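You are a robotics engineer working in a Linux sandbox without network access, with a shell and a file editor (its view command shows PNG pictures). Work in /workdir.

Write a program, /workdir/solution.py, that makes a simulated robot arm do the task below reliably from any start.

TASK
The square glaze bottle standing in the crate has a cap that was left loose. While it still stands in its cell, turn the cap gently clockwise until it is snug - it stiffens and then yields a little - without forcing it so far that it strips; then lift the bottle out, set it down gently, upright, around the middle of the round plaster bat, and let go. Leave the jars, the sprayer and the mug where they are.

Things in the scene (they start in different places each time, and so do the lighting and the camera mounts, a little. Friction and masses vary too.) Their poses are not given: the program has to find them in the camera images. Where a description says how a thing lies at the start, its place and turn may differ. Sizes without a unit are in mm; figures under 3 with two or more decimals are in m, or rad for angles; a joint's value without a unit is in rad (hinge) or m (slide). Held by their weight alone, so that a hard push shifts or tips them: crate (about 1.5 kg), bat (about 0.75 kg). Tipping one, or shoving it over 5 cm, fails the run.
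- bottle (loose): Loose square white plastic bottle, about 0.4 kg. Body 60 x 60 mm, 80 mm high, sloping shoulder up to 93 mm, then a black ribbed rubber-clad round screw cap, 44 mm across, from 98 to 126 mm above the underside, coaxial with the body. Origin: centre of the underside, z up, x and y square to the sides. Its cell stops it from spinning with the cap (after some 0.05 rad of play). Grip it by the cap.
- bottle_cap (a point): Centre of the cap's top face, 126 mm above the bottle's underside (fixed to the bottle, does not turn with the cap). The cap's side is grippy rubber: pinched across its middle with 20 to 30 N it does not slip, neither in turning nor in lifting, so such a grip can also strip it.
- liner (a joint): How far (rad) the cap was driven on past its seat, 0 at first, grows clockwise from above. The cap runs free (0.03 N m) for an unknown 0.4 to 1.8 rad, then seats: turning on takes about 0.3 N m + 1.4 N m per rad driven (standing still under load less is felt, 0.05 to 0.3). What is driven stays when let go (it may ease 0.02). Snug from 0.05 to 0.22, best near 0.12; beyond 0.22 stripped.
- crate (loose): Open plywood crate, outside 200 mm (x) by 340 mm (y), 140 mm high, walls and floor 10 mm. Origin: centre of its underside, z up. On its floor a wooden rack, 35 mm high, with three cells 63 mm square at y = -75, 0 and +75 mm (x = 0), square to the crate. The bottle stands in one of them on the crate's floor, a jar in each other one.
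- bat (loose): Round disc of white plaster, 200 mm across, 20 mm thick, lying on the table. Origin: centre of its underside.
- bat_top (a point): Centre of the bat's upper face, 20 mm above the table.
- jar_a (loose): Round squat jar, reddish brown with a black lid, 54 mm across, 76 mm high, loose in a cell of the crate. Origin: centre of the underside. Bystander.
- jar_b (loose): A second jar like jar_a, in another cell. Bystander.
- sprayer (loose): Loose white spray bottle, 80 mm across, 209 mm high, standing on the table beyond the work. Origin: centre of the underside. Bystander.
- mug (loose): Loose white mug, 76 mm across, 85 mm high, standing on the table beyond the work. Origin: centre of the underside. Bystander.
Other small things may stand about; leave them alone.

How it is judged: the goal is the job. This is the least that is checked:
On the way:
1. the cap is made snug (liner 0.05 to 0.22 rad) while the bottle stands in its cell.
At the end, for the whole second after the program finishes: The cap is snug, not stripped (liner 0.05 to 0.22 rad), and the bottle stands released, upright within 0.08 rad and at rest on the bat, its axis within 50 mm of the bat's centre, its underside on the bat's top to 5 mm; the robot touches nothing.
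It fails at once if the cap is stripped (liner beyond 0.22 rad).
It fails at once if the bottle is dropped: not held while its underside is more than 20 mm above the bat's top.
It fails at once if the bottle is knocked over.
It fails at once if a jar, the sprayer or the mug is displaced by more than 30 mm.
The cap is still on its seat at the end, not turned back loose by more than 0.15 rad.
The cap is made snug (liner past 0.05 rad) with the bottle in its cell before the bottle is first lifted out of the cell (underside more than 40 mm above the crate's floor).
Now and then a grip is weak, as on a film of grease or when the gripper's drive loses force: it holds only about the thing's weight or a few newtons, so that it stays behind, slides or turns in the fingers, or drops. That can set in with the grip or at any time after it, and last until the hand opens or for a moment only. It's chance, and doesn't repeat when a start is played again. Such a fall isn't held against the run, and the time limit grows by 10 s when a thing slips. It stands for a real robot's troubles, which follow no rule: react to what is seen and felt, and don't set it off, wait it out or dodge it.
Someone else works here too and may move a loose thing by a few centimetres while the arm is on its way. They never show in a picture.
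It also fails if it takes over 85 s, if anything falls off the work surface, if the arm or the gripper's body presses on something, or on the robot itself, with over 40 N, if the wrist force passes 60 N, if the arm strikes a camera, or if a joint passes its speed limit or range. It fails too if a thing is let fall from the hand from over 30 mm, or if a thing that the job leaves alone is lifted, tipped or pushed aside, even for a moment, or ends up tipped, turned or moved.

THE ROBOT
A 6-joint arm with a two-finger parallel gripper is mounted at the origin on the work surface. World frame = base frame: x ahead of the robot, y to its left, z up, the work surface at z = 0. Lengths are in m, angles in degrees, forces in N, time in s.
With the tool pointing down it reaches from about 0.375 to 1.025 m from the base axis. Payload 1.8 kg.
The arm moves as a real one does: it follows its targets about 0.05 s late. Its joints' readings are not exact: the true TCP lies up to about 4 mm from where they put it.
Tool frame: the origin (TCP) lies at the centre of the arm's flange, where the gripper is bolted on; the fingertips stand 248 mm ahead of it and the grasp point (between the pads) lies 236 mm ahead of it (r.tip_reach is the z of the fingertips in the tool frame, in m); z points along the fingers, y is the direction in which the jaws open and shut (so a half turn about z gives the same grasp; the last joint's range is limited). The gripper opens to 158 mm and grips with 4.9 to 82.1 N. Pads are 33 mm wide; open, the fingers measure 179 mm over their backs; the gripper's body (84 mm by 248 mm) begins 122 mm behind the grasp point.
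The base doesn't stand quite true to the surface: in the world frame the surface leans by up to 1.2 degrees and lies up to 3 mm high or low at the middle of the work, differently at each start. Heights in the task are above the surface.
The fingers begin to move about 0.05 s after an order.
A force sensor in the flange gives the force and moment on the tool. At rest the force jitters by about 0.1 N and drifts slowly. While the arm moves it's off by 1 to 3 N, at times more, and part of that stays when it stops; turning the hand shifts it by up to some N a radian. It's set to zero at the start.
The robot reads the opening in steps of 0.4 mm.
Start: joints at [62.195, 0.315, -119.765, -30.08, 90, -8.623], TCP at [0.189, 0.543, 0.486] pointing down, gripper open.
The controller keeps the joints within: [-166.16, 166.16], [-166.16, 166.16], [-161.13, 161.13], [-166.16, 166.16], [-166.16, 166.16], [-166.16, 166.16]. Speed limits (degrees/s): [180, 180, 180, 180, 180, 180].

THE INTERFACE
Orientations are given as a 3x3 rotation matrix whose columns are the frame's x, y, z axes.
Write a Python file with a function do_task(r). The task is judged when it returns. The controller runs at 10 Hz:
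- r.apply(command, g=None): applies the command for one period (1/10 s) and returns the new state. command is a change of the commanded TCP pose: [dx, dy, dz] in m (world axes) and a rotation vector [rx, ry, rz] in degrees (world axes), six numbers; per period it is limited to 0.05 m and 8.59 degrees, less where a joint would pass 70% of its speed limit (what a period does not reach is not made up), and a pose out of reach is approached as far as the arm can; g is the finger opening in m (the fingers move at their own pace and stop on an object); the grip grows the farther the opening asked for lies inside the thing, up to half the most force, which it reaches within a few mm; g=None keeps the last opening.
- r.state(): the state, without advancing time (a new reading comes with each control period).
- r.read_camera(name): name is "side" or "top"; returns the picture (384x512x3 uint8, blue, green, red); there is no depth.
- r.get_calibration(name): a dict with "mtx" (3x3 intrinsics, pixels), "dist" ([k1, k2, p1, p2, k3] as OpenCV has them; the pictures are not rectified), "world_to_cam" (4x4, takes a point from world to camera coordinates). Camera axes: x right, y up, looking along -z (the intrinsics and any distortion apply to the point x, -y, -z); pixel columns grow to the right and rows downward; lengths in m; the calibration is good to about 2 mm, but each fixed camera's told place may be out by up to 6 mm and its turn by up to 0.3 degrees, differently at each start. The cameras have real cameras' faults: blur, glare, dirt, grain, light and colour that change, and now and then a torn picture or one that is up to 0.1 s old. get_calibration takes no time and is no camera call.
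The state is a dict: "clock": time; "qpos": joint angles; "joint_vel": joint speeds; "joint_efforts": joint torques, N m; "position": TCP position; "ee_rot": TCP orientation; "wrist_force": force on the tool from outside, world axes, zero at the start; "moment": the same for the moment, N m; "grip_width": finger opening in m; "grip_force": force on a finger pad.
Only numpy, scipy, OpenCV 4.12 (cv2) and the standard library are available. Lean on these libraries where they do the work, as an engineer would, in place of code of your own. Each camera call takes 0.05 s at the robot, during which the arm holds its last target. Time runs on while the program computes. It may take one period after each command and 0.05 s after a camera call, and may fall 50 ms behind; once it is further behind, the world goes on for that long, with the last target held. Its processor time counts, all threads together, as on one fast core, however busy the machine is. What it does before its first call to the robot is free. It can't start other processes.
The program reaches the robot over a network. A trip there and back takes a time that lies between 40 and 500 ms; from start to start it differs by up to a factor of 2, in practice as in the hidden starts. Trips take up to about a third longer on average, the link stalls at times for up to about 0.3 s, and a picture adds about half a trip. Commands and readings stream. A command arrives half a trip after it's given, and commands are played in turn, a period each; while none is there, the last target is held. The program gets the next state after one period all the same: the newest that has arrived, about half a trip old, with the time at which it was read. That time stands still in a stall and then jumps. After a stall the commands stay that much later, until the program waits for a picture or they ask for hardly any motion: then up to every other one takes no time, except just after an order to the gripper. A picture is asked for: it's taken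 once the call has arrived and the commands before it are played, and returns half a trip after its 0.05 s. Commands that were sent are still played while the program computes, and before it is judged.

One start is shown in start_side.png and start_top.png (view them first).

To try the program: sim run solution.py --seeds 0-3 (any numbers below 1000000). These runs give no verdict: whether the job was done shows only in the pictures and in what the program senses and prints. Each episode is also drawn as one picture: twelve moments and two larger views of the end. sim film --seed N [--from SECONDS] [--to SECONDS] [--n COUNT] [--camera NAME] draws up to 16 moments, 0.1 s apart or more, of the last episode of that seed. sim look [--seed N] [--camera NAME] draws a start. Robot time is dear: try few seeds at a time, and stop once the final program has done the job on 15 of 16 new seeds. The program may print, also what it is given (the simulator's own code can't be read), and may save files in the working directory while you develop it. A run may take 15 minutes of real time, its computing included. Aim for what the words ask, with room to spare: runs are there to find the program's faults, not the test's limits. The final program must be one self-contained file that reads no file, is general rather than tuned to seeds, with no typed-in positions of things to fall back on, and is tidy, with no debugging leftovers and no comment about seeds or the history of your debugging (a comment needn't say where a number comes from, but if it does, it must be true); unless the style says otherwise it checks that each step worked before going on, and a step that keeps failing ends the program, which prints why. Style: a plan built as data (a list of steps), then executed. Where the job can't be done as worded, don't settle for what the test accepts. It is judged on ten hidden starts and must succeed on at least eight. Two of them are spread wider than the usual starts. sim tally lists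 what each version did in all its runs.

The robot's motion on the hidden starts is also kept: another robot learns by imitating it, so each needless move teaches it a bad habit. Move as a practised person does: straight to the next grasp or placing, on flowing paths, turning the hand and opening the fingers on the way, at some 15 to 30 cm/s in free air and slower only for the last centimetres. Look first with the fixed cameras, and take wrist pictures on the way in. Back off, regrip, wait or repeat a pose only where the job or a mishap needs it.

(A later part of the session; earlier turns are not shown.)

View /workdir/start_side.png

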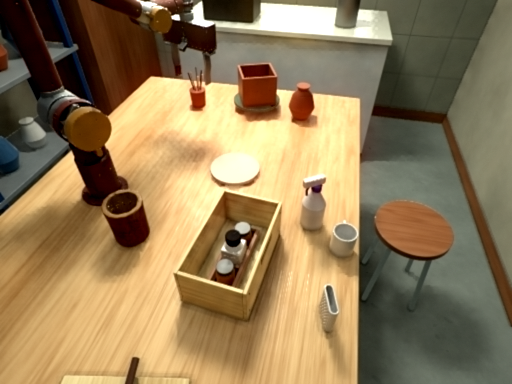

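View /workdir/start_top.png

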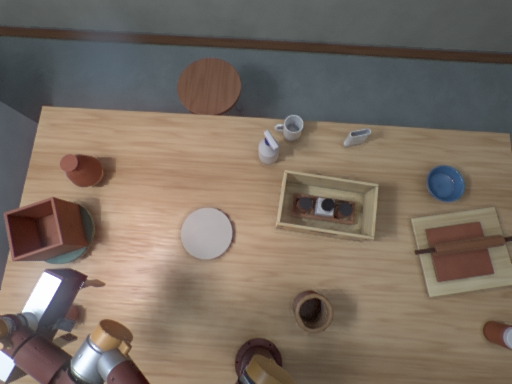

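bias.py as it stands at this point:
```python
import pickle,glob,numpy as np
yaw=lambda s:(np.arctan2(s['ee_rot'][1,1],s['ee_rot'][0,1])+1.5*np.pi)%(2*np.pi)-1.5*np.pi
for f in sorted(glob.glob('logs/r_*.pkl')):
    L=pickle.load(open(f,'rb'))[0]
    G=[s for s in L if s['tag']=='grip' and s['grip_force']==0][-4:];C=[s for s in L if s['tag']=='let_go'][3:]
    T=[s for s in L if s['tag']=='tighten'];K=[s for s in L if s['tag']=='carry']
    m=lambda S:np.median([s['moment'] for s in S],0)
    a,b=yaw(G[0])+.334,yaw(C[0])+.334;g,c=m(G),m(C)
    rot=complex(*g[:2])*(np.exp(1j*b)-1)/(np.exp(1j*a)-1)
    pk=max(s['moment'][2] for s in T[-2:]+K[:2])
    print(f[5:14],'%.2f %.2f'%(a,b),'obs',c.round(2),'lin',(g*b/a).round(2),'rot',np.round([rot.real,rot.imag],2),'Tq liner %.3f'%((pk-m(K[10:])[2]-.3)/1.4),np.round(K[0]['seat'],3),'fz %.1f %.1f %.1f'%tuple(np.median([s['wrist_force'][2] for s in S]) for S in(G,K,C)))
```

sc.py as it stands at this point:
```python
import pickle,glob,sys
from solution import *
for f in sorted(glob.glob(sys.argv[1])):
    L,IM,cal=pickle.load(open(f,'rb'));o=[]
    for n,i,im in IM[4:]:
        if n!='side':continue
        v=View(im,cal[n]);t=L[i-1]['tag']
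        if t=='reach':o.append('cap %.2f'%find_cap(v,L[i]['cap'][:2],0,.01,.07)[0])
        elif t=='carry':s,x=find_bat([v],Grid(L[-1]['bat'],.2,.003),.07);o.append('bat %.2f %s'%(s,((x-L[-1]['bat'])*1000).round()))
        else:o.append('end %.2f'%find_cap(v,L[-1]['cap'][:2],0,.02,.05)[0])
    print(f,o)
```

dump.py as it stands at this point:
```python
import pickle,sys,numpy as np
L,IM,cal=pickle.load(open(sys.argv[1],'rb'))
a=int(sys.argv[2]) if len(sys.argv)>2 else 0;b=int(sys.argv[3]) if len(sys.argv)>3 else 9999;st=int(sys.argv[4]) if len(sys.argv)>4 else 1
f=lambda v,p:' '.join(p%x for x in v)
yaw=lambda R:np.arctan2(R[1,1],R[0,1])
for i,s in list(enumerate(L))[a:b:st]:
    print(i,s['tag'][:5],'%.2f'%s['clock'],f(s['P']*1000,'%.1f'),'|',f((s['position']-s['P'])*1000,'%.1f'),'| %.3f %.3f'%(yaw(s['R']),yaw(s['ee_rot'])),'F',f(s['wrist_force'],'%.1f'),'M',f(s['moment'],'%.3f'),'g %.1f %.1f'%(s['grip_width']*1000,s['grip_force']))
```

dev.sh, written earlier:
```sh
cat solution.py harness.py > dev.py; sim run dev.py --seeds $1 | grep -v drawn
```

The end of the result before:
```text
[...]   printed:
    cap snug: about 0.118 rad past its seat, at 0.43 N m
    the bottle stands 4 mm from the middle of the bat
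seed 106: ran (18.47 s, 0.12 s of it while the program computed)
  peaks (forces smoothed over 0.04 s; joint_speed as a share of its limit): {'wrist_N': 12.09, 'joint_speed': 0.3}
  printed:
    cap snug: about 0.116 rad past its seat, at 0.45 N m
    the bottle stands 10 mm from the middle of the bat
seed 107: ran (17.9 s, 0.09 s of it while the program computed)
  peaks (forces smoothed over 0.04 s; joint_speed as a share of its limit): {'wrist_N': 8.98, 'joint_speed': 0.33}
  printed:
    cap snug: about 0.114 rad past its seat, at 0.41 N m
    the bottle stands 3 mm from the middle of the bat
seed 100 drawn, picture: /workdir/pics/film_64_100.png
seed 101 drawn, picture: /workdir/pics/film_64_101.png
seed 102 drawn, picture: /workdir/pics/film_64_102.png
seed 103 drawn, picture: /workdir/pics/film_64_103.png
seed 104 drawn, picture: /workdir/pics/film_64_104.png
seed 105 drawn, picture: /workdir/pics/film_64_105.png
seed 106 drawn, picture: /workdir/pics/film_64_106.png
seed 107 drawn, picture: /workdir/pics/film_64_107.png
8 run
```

```bash
cd /workdir; rm logs/*; bash dev.sh 103; bash dev.sh 107; python3 bias.py; python3 sc.py 'logs/r_*'; for f in logs/*; do python3 dump.py $f | grep -E "grip|tight|sight" | awk 'NR%2==0 || NR>45'; echo; done
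```

View /workdir/pics/film_64_103.png

```text
seed 103: ran (25.26 s, 0.12 s of it while the program computed)
  peaks (forces smoothed over 0.04 s; joint_speed as a share of its limit): {'wrist_N': 9.04, 'joint_speed': 0.27}; upsets: ['bat was moved 18 mm at 19.2 s']
  printed:
    cap snug: about 0.115 rad past its seat, at 0.40 N m
    the bottle stands 25 mm from the middle of the bat
    /workdir/logs/r_596_349.pkl capmove [0. 0. 0.] batmove [  0. -21.] gripshift [2.8 0.8 0. ]
    seat [0.158 0.073] turnshift [ 18.1 -13.4   0. ] n 86 maxM 2.10 nimg 9 setdown 18
1 run
seed 107: ran (17.8 s, 0.11 s of it while the program computed)
  peaks (forces smoothed over 0.04 s; joint_speed as a share of its limit): {'wrist_N': 14.21, 'joint_speed': 0.33}
  printed:
    cap snug: about 0.119 rad past its seat, at 0.43 N m
    the bottle stands 1 mm from the middle of the bat
    /workdir/logs/r_426_148.pkl capmove [0. 0. 0.] batmove [0. 0.] gripshift [8.1 2.8 0. ]
    seat [0.147 0.09 ] turnshift [-8.5 -1.1  1.1] n 42 maxM 3.13 nimg 7 setdown 20
1 run
r_426_148 0.68 -0.50 obs [-0.06 -0.03 -0.02] lin [-0.02 -0.03 -0.13] rot [-0.03 -0.01] Tq liner 0.176 [0.147 0.09 ] fz -0.4 -3.8 -0.1
r_596_349 0.63 -1.36 obs [-0.14  0.11 -0.12] lin [-0.01 -0.06 -0.11] rot [-0.05 -0.02] Tq liner 0.076 [0.158 0.073] fz -0.6 -4.5 -0.8
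logs/r_426_148.pkl ['cap 0.28', 'bat 0.80 [ 3. -3.]', 'end 0.41']
logs/r_596_349.pkl ['cap 0.49', 'bat 0.72 [-3.  0.]', 'bat 0.72 [-3.  0.]', 'end 0.47', 'end 0.47']
33 grip 4.19 426.2 148.2 360.5 | 1.5 -0.4 -0.4 | 0.347 0.347 F 2.2 2.7 -2.0 M -0.001 0.001 0.152 g 89.9 0.0
35 grip 4.39 426.2 148.2 360.5 | 1.7 -0.2 -1.1 | 0.347 0.347 F 2.6 2.7 0.1 M 0.074 0.032 0.149 g 72.4 0.0
37 grip 4.58 426.2 148.2 360.5 | 1.7 -0.4 -1.3 | 0.347 0.347 F 2.3 2.4 -0.4 M -0.107 0.055 0.199 g 62.1 0.0
39 grip 4.79 430.0 149.6 360.5 | -1.9 -1.6 -0.7 | 0.347 0.347 F 3.0 3.6 1.4 M 0.136 -0.355 0.184 g 53.3 0.8
41 grip 5.00 433.9 150.9 360.5 | -5.5 -2.8 0.2 | 0.347 0.347 F 5.6 4.7 1.8 M 0.372 -0.870 0.202 g 46.5 1.8
43 grip 5.18 434.3 151.0 360.5 | -0.8 -2.4 -1.5 | 0.347 0.345 F 3.5 3.2 -0.6 M 0.004 -0.112 0.212 g 45.7 0.2
45 grip 5.39 434.3 151.0 360.5 | 0.5 -2.1 -1.4 | 0.347 0.344 F 1.3 2.9 -0.3 M -0.110 0.392 0.187 g 43.1 41.0
47 tight 5.59 434.2 151.0 360.5 | 1.1 -1.5 -1.4 | 0.287 0.345 F 2.3 2.0 -2.9 M -0.221 0.105 0.200 g 43.1 41.0
49 tight 5.80 434.2 151.0 360.5 | 0.9 -0.6 -1.4 | 0.218 0.313 F 1.1 1.8 -3.3 M -0.183 0.396 0.247 g 43.1 41.0
51 tight 5.98 434.0 150.9 360.5 | 1.2 -0.5 -1.3 | 0.155 0.242 F 0.7 1.7 -1.1 M -0.391 0.617 0.230 g 43.1 41.0
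53 tight 6.18 433.6 150.7 360.5 | 1.5 -0.3 -1.3 | 0.089 0.184 F -0.1 0.3 -0.7 M -0.466 0.707 0.186 g 43.1 41.0
55 tight 6.39 433.2 150.5 360.5 | 1.9 -0.1 -1.3 | 0.022 0.112 F -1.7 -0.3 0.5 M -0.574 0.925 0.155 g 43.1 41.0
57 tight 6.58 432.5 150.1 360.5 | 2.6 0.3 -1.3 | -0.038 0.054 F -3.0 -0.9 4.1 M -0.750 1.759 0.232 g 43.1 41.1
59 tight 6.80 431.0 149.6 360.7 | 4.0 0.8 -1.4 | -0.108 -0.018 F -7.2 -1.8 9.0 M -0.890 2.823 0.216 g 43.1 41.1
61 tight 7.00 429.0 149.0 361.6 | 5.7 1.4 -2.2 | -0.168 -0.080 F -4.9 -1.7 3.2 M -0.718 2.107 0.189 g 43.1 41.1
63 tight 7.19 428.1 148.8 361.6 | 5.0 1.5 -1.4 | -0.239 -0.145 F 0.4 1.0 -4.1 M -0.187 0.468 0.173 g 43.1 41.1
65 tight 7.40 427.9 148.8 361.6 | 2.9 1.2 -0.1 | -0.300 -0.212 F -0.0 0.1 -4.2 M -0.088 0.429 0.129 g 43.1 41.1
67 tight 7.60 427.7 148.8 361.6 | 2.7 1.1 -0.1 | -0.368 -0.276 F 0.3 0.1 -3.4 M -0.079 0.378 0.098 g 43.1 41.1
69 tight 7.78 427.5 148.8 361.6 | 2.6 1.1 -0.0 | -0.428 -0.338 F 0.5 0.9 -4.0 M -0.096 0.383 0.121 g 43.1 41.1
71 tight 7.99 427.4 148.8 361.6 | 2.5 1.1 -0.0 | -0.498 -0.404 F 0.7 0.6 -3.0 M -0.084 0.354 0.118 g 43.1 41.1
73 tight 8.20 427.2 148.8 361.6 | 2.3 1.0 0.0 | -0.559 -0.471 F -0.2 -0.6 -3.5 M -0.078 0.354 0.052 g 43.1 41.1
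75 tight 8.40 427.1 148.8 361.6 | 2.0 1.0 -0.2 | -0.627 -0.535 F -0.4 -0.1 -3.5 M -0.008 0.287 0.073 g 43.1 41.1
77 tight 8.59 427.0 148.8 361.6 | 1.9 1.0 -0.2 | -0.691 -0.600 F -1.0 0.8 -4.3 M 0.108 0.326 0.043 g 43.1 41.0
78 tight 8.70 426.9 148.8 361.6 | 1.9 1.0 -0.2 | -0.722 -0.635 F 0.1 0.4 -3.0 M 0.091 0.337 0.059 g 43.1 41.1
79 tight 8.79 426.8 148.8 361.6 | 1.9 1.0 -0.2 | -0.757 -0.664 F -0.1 -0.0 -3.1 M 0.102 0.338 0.095 g 43.1 41.1
80 tight 8.90 426.8 148.8 361.6 | 1.6 1.2 -0.5 | -0.786 -0.697 F -1.8 0.8 -2.8 M 0.393 0.719 0.357 g 43.1 41.1
81 tight 8.98 426.6 148.9 361.6 | 1.8 1.1 -0.5 | -0.801 -0.723 F -2.2 0.5 -2.2 M 0.418 0.823 0.390 g 43.1 41.1
82 tight 9.10 426.3 149.0 361.6 | 1.9 1.1 -0.5 | -0.816 -0.761 F -2.6 1.7 -2.3 M 0.494 0.910 0.432 g 43.1 41.1
83 tight 9.18 426.0 149.1 361.6 | 2.1 1.0 -0.5 | -0.831 -0.783 F -2.3 1.9 -3.4 M 0.600 0.706 0.434 g 43.1 41.1
84 tight 9.28 425.8 149.3 361.6 | 2.0 0.7 -0.5 | -0.845 -0.800 F -1.2 1.9 -4.7 M 0.631 0.311 0.440 g 43.1 41.1
85 tight 9.40 425.7 149.5 361.6 | 1.7 0.4 -0.4 | -0.851 -0.818 F -0.3 2.6 -5.5 M 0.737 0.018 0.463 g 43.1 41.1
86 tight 9.49 425.7 149.7 361.6 | 1.4 0.2 -0.4 | -0.852 -0.832 F 0.4 3.0 -5.1 M 0.835 -0.074 0.483 g 43.1 41.1
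87 tight 9.58 425.7 150.0 361.6 | 1.2 -0.1 -0.4 | -0.852 -0.844 F 0.2 2.2 -5.9 M 0.983 -0.120 0.513 g 43.1 41.1

51 grip 6.48 596.3 -349.0 360.3 | -0.4 -0.6 3.2 | 0.294 0.294 F 0.2 2.0 -2.3 M 0.010 0.102 0.046 g 89.9 0.0
53 grip 6.69 596.3 -349.0 360.3 | -0.1 -0.7 -1.3 | 0.294 0.294 F -0.9 0.7 -0.1 M -0.035 0.080 0.049 g 81.9 0.0
55 grip 6.87 596.3 -349.0 360.3 | -0.1 -0.7 -1.7 | 0.294 0.294 F -0.4 1.7 -0.5 M 0.011 0.033 0.052 g 64.8 0.0
57 grip 7.08 596.3 -349.0 360.3 | -0.2 -0.7 -1.6 | 0.294 0.294 F -0.0 1.6 -0.8 M -0.000 0.023 0.042 g 56.0 0.0
59 grip 7.28 596.3 -349.0 360.3 | 0.1 -0.5 -1.2 | 0.294 0.294 F 1.4 1.8 0.3 M 0.061 -0.338 0.049 g 47.6 0.6
61 grip 7.47 599.1 -348.2 360.3 | -2.3 -1.2 -0.9 | 0.294 0.294 F 3.0 1.8 1.0 M 0.086 -0.927 0.052 g 43.1 41.0
63 tight 7.69 599.7 -348.2 360.3 | -2.9 -1.2 -0.8 | 0.234 0.294 F 3.1 1.8 -0.1 M 0.071 -0.887 0.057 g 43.1 41.0
65 tight 7.88 600.2 -348.2 360.3 | -3.0 -1.5 -0.8 | 0.172 0.280 F 2.5 3.0 -3.1 M 0.263 -0.792 0.119 g 43.1 41.0
67 tight 8.08 600.7 -348.1 360.3 | -2.8 -1.9 -0.7 | 0.129 0.208 F 2.0 2.5 -2.7 M 0.543 -0.937 0.107 g 43.1 41.0
69 tight 8.27 601.4 -347.8 360.3 | -2.6 -2.1 -0.6 | 0.055 0.164 F 2.1 3.1 -2.3 M 0.717 -0.852 0.108 g 43.1 41.0
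71 tight 8.47 601.9 -347.3 360.3 | -1.7 -1.8 -0.7 | 0.017 0.111 F 2.2 2.3 -1.1 M 0.566 -0.864 0.094 g 43.1 41.0
73 tight 8.68 602.5 -347.1 360.3 | -1.4 -1.6 -0.7 | -0.051 0.047 F 2.2 2.5 -3.5 M 0.428 -0.954 0.127 g 43.1 41.0
75 tight 8.88 603.1 -347.0 360.3 | -1.5 -1.3 -0.8 | -0.097 0.002 F 3.6 0.7 -3.3 M 0.160 -1.171 0.097 g 43.1 41.0
77 tight 9.07 604.0 -347.0 360.3 | -1.6 -1.0 -0.7 | -0.154 -0.062 F 4.4 1.2 -3.1 M 0.109 -1.289 0.104 g 43.1 41.0
79 tight 9.28 604.9 -347.0 360.3 | -1.7 -0.8 -0.7 | -0.211 -0.111 F 3.6 0.6 -3.6 M 0.016 -1.214 0.102 g 43.1 41.0
81 tight 9.49 605.7 -347.0 360.3 | -1.6 -0.8 -0.7 | -0.266 -0.175 F 3.3 -0.0 -3.4 M -0.014 -1.208 0.100 g 43.1 41.0
83 tight 9.68 606.5 -347.0 360.3 | -1.6 -0.8 -0.7 | -0.325 -0.223 F 3.2 -0.3 -2.5 M -0.055 -1.177 0.093 g 43.1 41.0
85 tight 9.88 607.3 -347.0 360.3 | -1.6 -0.8 -0.7 | -0.375 -0.285 F 3.2 -1.2 -2.6 M -0.134 -1.146 0.061 g 43.1 41.0
87 tight 10.09 608.1 -347.0 360.3 | -1.5 -0.8 -0.7 | -0.431 -0.339 F 3.0 -0.8 -2.2 M -0.135 -1.105 0.072 g 43.1 41.0
89 tight 10.29 608.8 -347.0 360.3 | -1.5 -0.8 -0.7 | -0.486 -0.397 F 3.4 -0.7 -1.7 M -0.173 -1.122 0.073 g 43.1 41.0
91 tight 10.48 609.6 -347.0 360.3 | -1.5 -0.8 -0.7 | -0.537 -0.449 F 3.1 -1.7 -2.0 M -0.244 -1.095 0.055 g 43.1 41.0
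93 tight 10.69 610.3 -347.0 360.3 | -1.4 -0.8 -0.8 | -0.598 -0.509 F 2.9 -1.0 -2.2 M -0.262 -1.049 0.068 g 43.1 41.0
95 tight 10.88 610.9 -347.1 360.3 | -1.4 -0.7 -0.8 | -0.652 -0.558 F 3.1 -1.3 -1.1 M -0.309 -0.965 0.050 g 43.1 41.0
96 tight 10.98 611.3 -347.1 360.3 | -1.3 -0.7 -0.8 | -0.680 -0.588 F 2.6 -2.2 -0.8 M -0.360 -0.931 0.035 g 43.1 41.0
97 tight 11.07 611.6 -347.2 360.3 | -1.3 -0.6 -0.8 | -0.710 -0.616 F 2.0 -2.1 -1.6 M -0.368 -0.867 0.032 g 43.1 41.0
98 tight 11.19 611.8 -347.3 360.3 | -1.2 -0.6 -0.8 | -0.738 -0.646 F 1.5 -2.3 -1.1 M -0.368 -0.839 0.031 g 43.1 41.0
99 tight 11.28 612.1 -347.4 360.3 | -1.2 -0.6 -0.9 | -0.768 -0.668 F 2.2 -2.3 -0.6 M -0.381 -0.816 0.027 g 43.1 41.0
100 tight 11.38 612.3 -347.4 360.3 | -1.1 -0.5 -0.9 | -0.790 -0.699 F 1.1 -1.5 -0.6 M -0.376 -0.746 0.039 g 43.1 41.0
101 tight 11.47 612.6 -347.5 360.3 | -1.1 -0.5 -0.9 | -0.821 -0.725 F 1.5 -1.9 -0.9 M -0.396 -0.725 0.026 g 43.1 41.0
102 tight 11.58 612.8 -347.6 360.3 | -1.0 -0.5 -0.9 | -0.847 -0.756 F 1.1 -1.9 -1.2 M -0.402 -0.693 0.024 g 43.1 41.0
103 tight 11.68 613.0 -347.7 360.3 | -1.0 -0.5 -0.9 | -0.878 -0.781 F 1.9 -2.7 -0.8 M -0.416 -0.675 0.023 g 43.1 41.0
104 tight 11.79 613.2 -347.8 360.3 | -0.9 -0.5 -0.9 | -0.903 -0.811 F 0.9 -2.9 0.1 M -0.442 -0.660 0.007 g 43.1 41.0
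105 tight 11.89 613.4 -347.9 360.3 | -0.9 -0.5 -0.9 | -0.933 -0.839 F 1.7 -3.5 -1.0 M -0.554 -0.717 0.002 g 43.1 41.0
106 tight 11.99 613.6 -348.0 360.3 | -0.9 -0.5 -0.9 | -0.961 -0.869 F 2.1 -4.1 -1.4 M -0.731 -0.859 0.010 g 43.1 41.0
107 tight 12.08 613.8 -348.2 360.3 | -1.0 -0.5 -0.8 | -0.991 -0.894 F 2.3 -4.2 -1.7 M -0.799 -0.951 0.031 g 43.1 41.0
108 tight 12.19 614.1 -348.5 360.3 | -1.1 -0.4 -0.8 | -1.016 -0.924 F 1.8 -4.4 -1.5 M -0.962 -0.994 0.030 g 43.1 41.0
109 tight 12.29 614.5 -348.8 360.3 | -1.2 -0.2 -0.7 | -1.046 -0.953 F 1.9 -5.0 -2.0 M -1.101 -1.033 0.020 g 43.1 41.0
110 tight 12.39 614.8 -349.1 360.3 | -1.3 -0.1 -0.7 | -1.075 -0.982 F 2.3 -4.9 -2.4 M -1.184 -1.036 0.044 g 43.1 41.0
111 tight 12.48 615.1 -349.5 360.3 | -1.4 0.1 -0.7 | -1.104 -1.007 F 2.3 -4.6 -1.0 M -1.234 -0.991 0.055 g 43.1 41.0
112 tight 12.58 615.4 -349.9 360.3 | -1.4 0.2 -0.7 | -1.129 -1.035 F 1.1 -5.9 -1.7 M -1.300 -0.833 0.015 g 43.1 41.0
113 tight 12.67 615.7 -350.4 360.3 | -1.4 0.4 -0.7 | -1.157 -1.060 F 0.7 -5.5 -0.8 M -1.313 -0.734 0.015 g 43.1 41.0
114 tight 12.78 615.9 -350.8 360.3 | -1.3 0.5 -0.7 | -1.182 -1.091 F 0.2 -5.9 -1.2 M -1.327 -0.553 0.016 g 43.1 41.0
115 tight 12.88 616.1 -351.3 360.3 | -1.1 0.6 -0.7 | -1.213 -1.119 F -1.0 -6.0 0.4 M -1.334 -0.360 0.001 g 43.1 41.0
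116 tight 12.98 616.1 -351.7 360.3 | -0.8 0.7 -0.7 | -1.241 -1.146 F -0.7 -5.4 0.3 M -1.302 -0.195 0.020 g 43.1 41.0
117 tight 13.07 616.1 -352.1 360.3 | -0.5 0.9 -0.7 | -1.268 -1.168 F -1.2 -5.5 1.3 M -1.321 -0.104 0.022 g 43.1 41.0
118 tight 13.18 616.1 -352.6 360.3 | -0.2 1.1 -0.7 | -1.290 -1.200 F -1.4 -6.4 1.8 M -1.399 -0.024 0.007 g 43.1 41.0
119 tight 13.28 616.1 -353.1 360.3 | 0.1 1.3 -0.7 | -1.322 -1.229 F -1.7 -6.2 2.2 M -1.474 0.020 0.008 g 43.1 41.0
120 tight 13.39 616.1 -353.6 360.3 | 0.3 1.5 -0.6 | -1.351 -1.259 F -2.2 -7.1 2.1 M -1.651 0.032 0.007 g 43.1 41.0
121 tight 13.48 616.1 -354.1 360.3 | 0.4 1.9 -0.6 | -1.381 -1.280 F -1.9 -7.8 2.4 M -1.744 0.010 0.013 g 43.1 41.0
122 tight 13.57 616.1 -354.8 360.3 | 0.6 2.3 -0.6 | -1.402 -1.305 F -2.7 -8.3 1.4 M -1.834 0.035 0.002 g 43.1 41.0
123 tight 13.69 616.1 -355.4 360.3 | 0.8 2.7 -0.5 | -1.427 -1.340 F -1.6 -8.8 1.5 M -1.917 0.008 0.014 g 43.1 41.0
124 tight 13.78 616.1 -356.1 360.3 | 1.0 3.2 -0.5 | -1.462 -1.366 F -2.3 -8.5 1.5 M -1.972 0.039 0.024 g 43.1 41.0
125 tight 13.88 616.1 -356.8 360.3 | 1.2 3.7 -0.5 | -1.488 -1.390 F -2.7 -9.0 1.7 M -2.003 0.092 0.012 g 43.1 41.0
126 tight 13.99 616.1 -357.5 360.3 | 1.5 4.2 -0.4 | -1.512 -1.415 F -3.4 -8.3 1.2 M -1.976 0.156 0.024 g 43.1 41.0
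127 tight 14.09 616.1 -358.2 360.3 | 1.7 4.6 -0.4 | -1.537 -1.446 F -3.1 -8.5 1.7 M -2.087 0.162 0.014 g 43.1 41.0
128 tight 14.18 616.1 -358.9 360.3 | 1.9 5.1 -0.3 | -1.568 -1.472 F -3.3 -9.0 1.8 M -2.070 0.223 0.001 g 43.1 41.0
129 tight 14.28 616.1 -359.7 360.3 | 2.0 5.1 -0.4 | -1.594 -1.497 F -3.3 -8.0 2.6 M -1.840 0.271 0.041 g 43.1 41.0
130 tight 14.32 616.0 -360.3 360.3 | 2.0 5.6 -0.4 | -1.619 -1.503 F -3.7 -7.3 3.2 M -1.861 0.296 0.221 g 43.1 41.0
131 tight 14.47 616.0 -361.0 360.3 | 2.3 5.4 -0.4 | -1.625 -1.544 F -2.3 -8.3 2.1 M -1.882 0.044 0.315 g 43.1 41.1
132 tight 14.58 616.0 -361.6 360.3 | 2.4 5.3 -0.4 | -1.640 -1.575 F -1.8 -8.3 1.7 M -1.914 -0.098 0.334 g 43.1 41.1
133 tight 14.68 616.0 -362.3 360.3 | 2.4 5.5 -0.4 | -1.650 -1.598 F -2.4 -7.8 1.7 M -1.780 -0.022 0.360 g 43.1 41.1
134 tight 14.78 616.0 -362.9 360.3 | 2.4 5.6 -0.5 | -1.653 -1.613 F -2.6 -6.6 1.7 M -1.615 -0.015 0.359 g 43.1 41.1
135 tight 14.89 616.0 -363.5 360.3 | 2.4 5.5 -0.5 | -1.660 -1.627 F -2.5 -7.2 1.5 M -1.528 0.006 0.376 g 43.1 41.1
136 tight 14.98 616.0 -364.0 360.3 | 2.0 4.8 -0.7 | -1.661 -1.639 F -1.2 -6.6 1.9 M -1.245 -0.210 0.383 g 43.1 41.1
137 tight 15.06 616.0 -364.4 360.3 | 1.6 4.2 -0.9 | -1.665 -1.646 F -1.7 -5.7 2.0 M -0.932 -0.310 0.338 g 43.1 41.0
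138 tight 15.17 616.0 -364.7 360.3 | 1.1 3.2 -1.1 | -1.669 -1.652 F -1.5 -3.8 3.1 M -0.452 -0.451 0.333 g 43.1 41.0
139 tight 15.28 616.1 -364.8 360.3 | 0.7 2.3 -1.2 | -1.672 -1.658 F -1.3 -2.6 2.7 M 0.002 -0.563 0.305 g 43.1 41.0
140 tight 15.38 616.3 -364.8 360.3 | 0.5 1.7 -1.3 | -1.675 -1.662 F -0.4 -1.2 2.6 M 0.451 -0.757 0.289 g 43.1 40.9
141 tight 15.47 616.5 -364.7 360.3 | 0.3 1.3 -1.3 | -1.677 -1.665 F 0.1 -0.1 3.4 M 0.825 -0.887 0.261 g 43.1 40.9
142 tight 15.58 616.8 -364.4 360.3 | 0.0 0.8 -1.4 | -1.678 -1.669 F -0.0 1.3 3.4 M 1.303 -0.836 0.216 g 43.1 40.9
143 tight 15.69 617.0 -363.9 360.3 | -0.4 -0.0 -1.5 | -1.682 -1.673 F 0.1 2.4 5.2 M 1.524 -0.625 0.267 g 43.1 40.9
144 tight 15.78 617.2 -363.4 360.3 | -0.5 -0.6 -1.5 | -1.686 -1.675 F -0.3 2.2 4.8 M 1.553 -0.515 0.290 g 43.1 40.9
145 tight 15.89 617.3 -362.8 360.3 | -0.6 -1.2 -1.5 | -1.687 -1.677 F -0.6 2.4 5.4 M 1.596 -0.409 0.280 g 43.1 40.9
146 tight 15.99 617.4 -362.2 360.3 | -0.7 -1.9 -1.5 | -1.688 -1.681 F -0.7 2.1 5.3 M 1.567 -0.421 0.278 g 43.1 40.9
147 tight 16.09 617.5 -361.6 360.3 | -0.8 -2.5 -1.5 | -1.690 -1.685 F -0.9 2.1 5.5 M 1.531 -0.460 0.292 g 43.1 40.9
182 sight 20.18 540.0 137.4 400.3 | -0.1 1.8 0.3 | -1.690 -1.691 F -2.8 -3.2 -4.4 M -0.183 0.038 -0.115 g 43.1 40.9
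183 sight 20.27 540.0 129.5 398.4 | -0.3 9.7 1.7 | -1.690 -1.689 F -2.9 -3.7 -4.9 M -0.158 0.033 -0.126 g 43.1 40.9
184 sight 20.38 540.0 121.6 396.5 | -1.1 16.6 2.5 | -1.690 -1.683 F -2.2 -0.3 -4.4 M 0.302 0.064 -0.109 g 43.1 40.9
185 sight 20.49 540.0 119.0 395.9 | -0.9 9.3 0.8 | -1.690 -1.685 F -2.1 -4.6 -4.7 M -0.505 -0.044 -0.087 g 43.1 40.9
```

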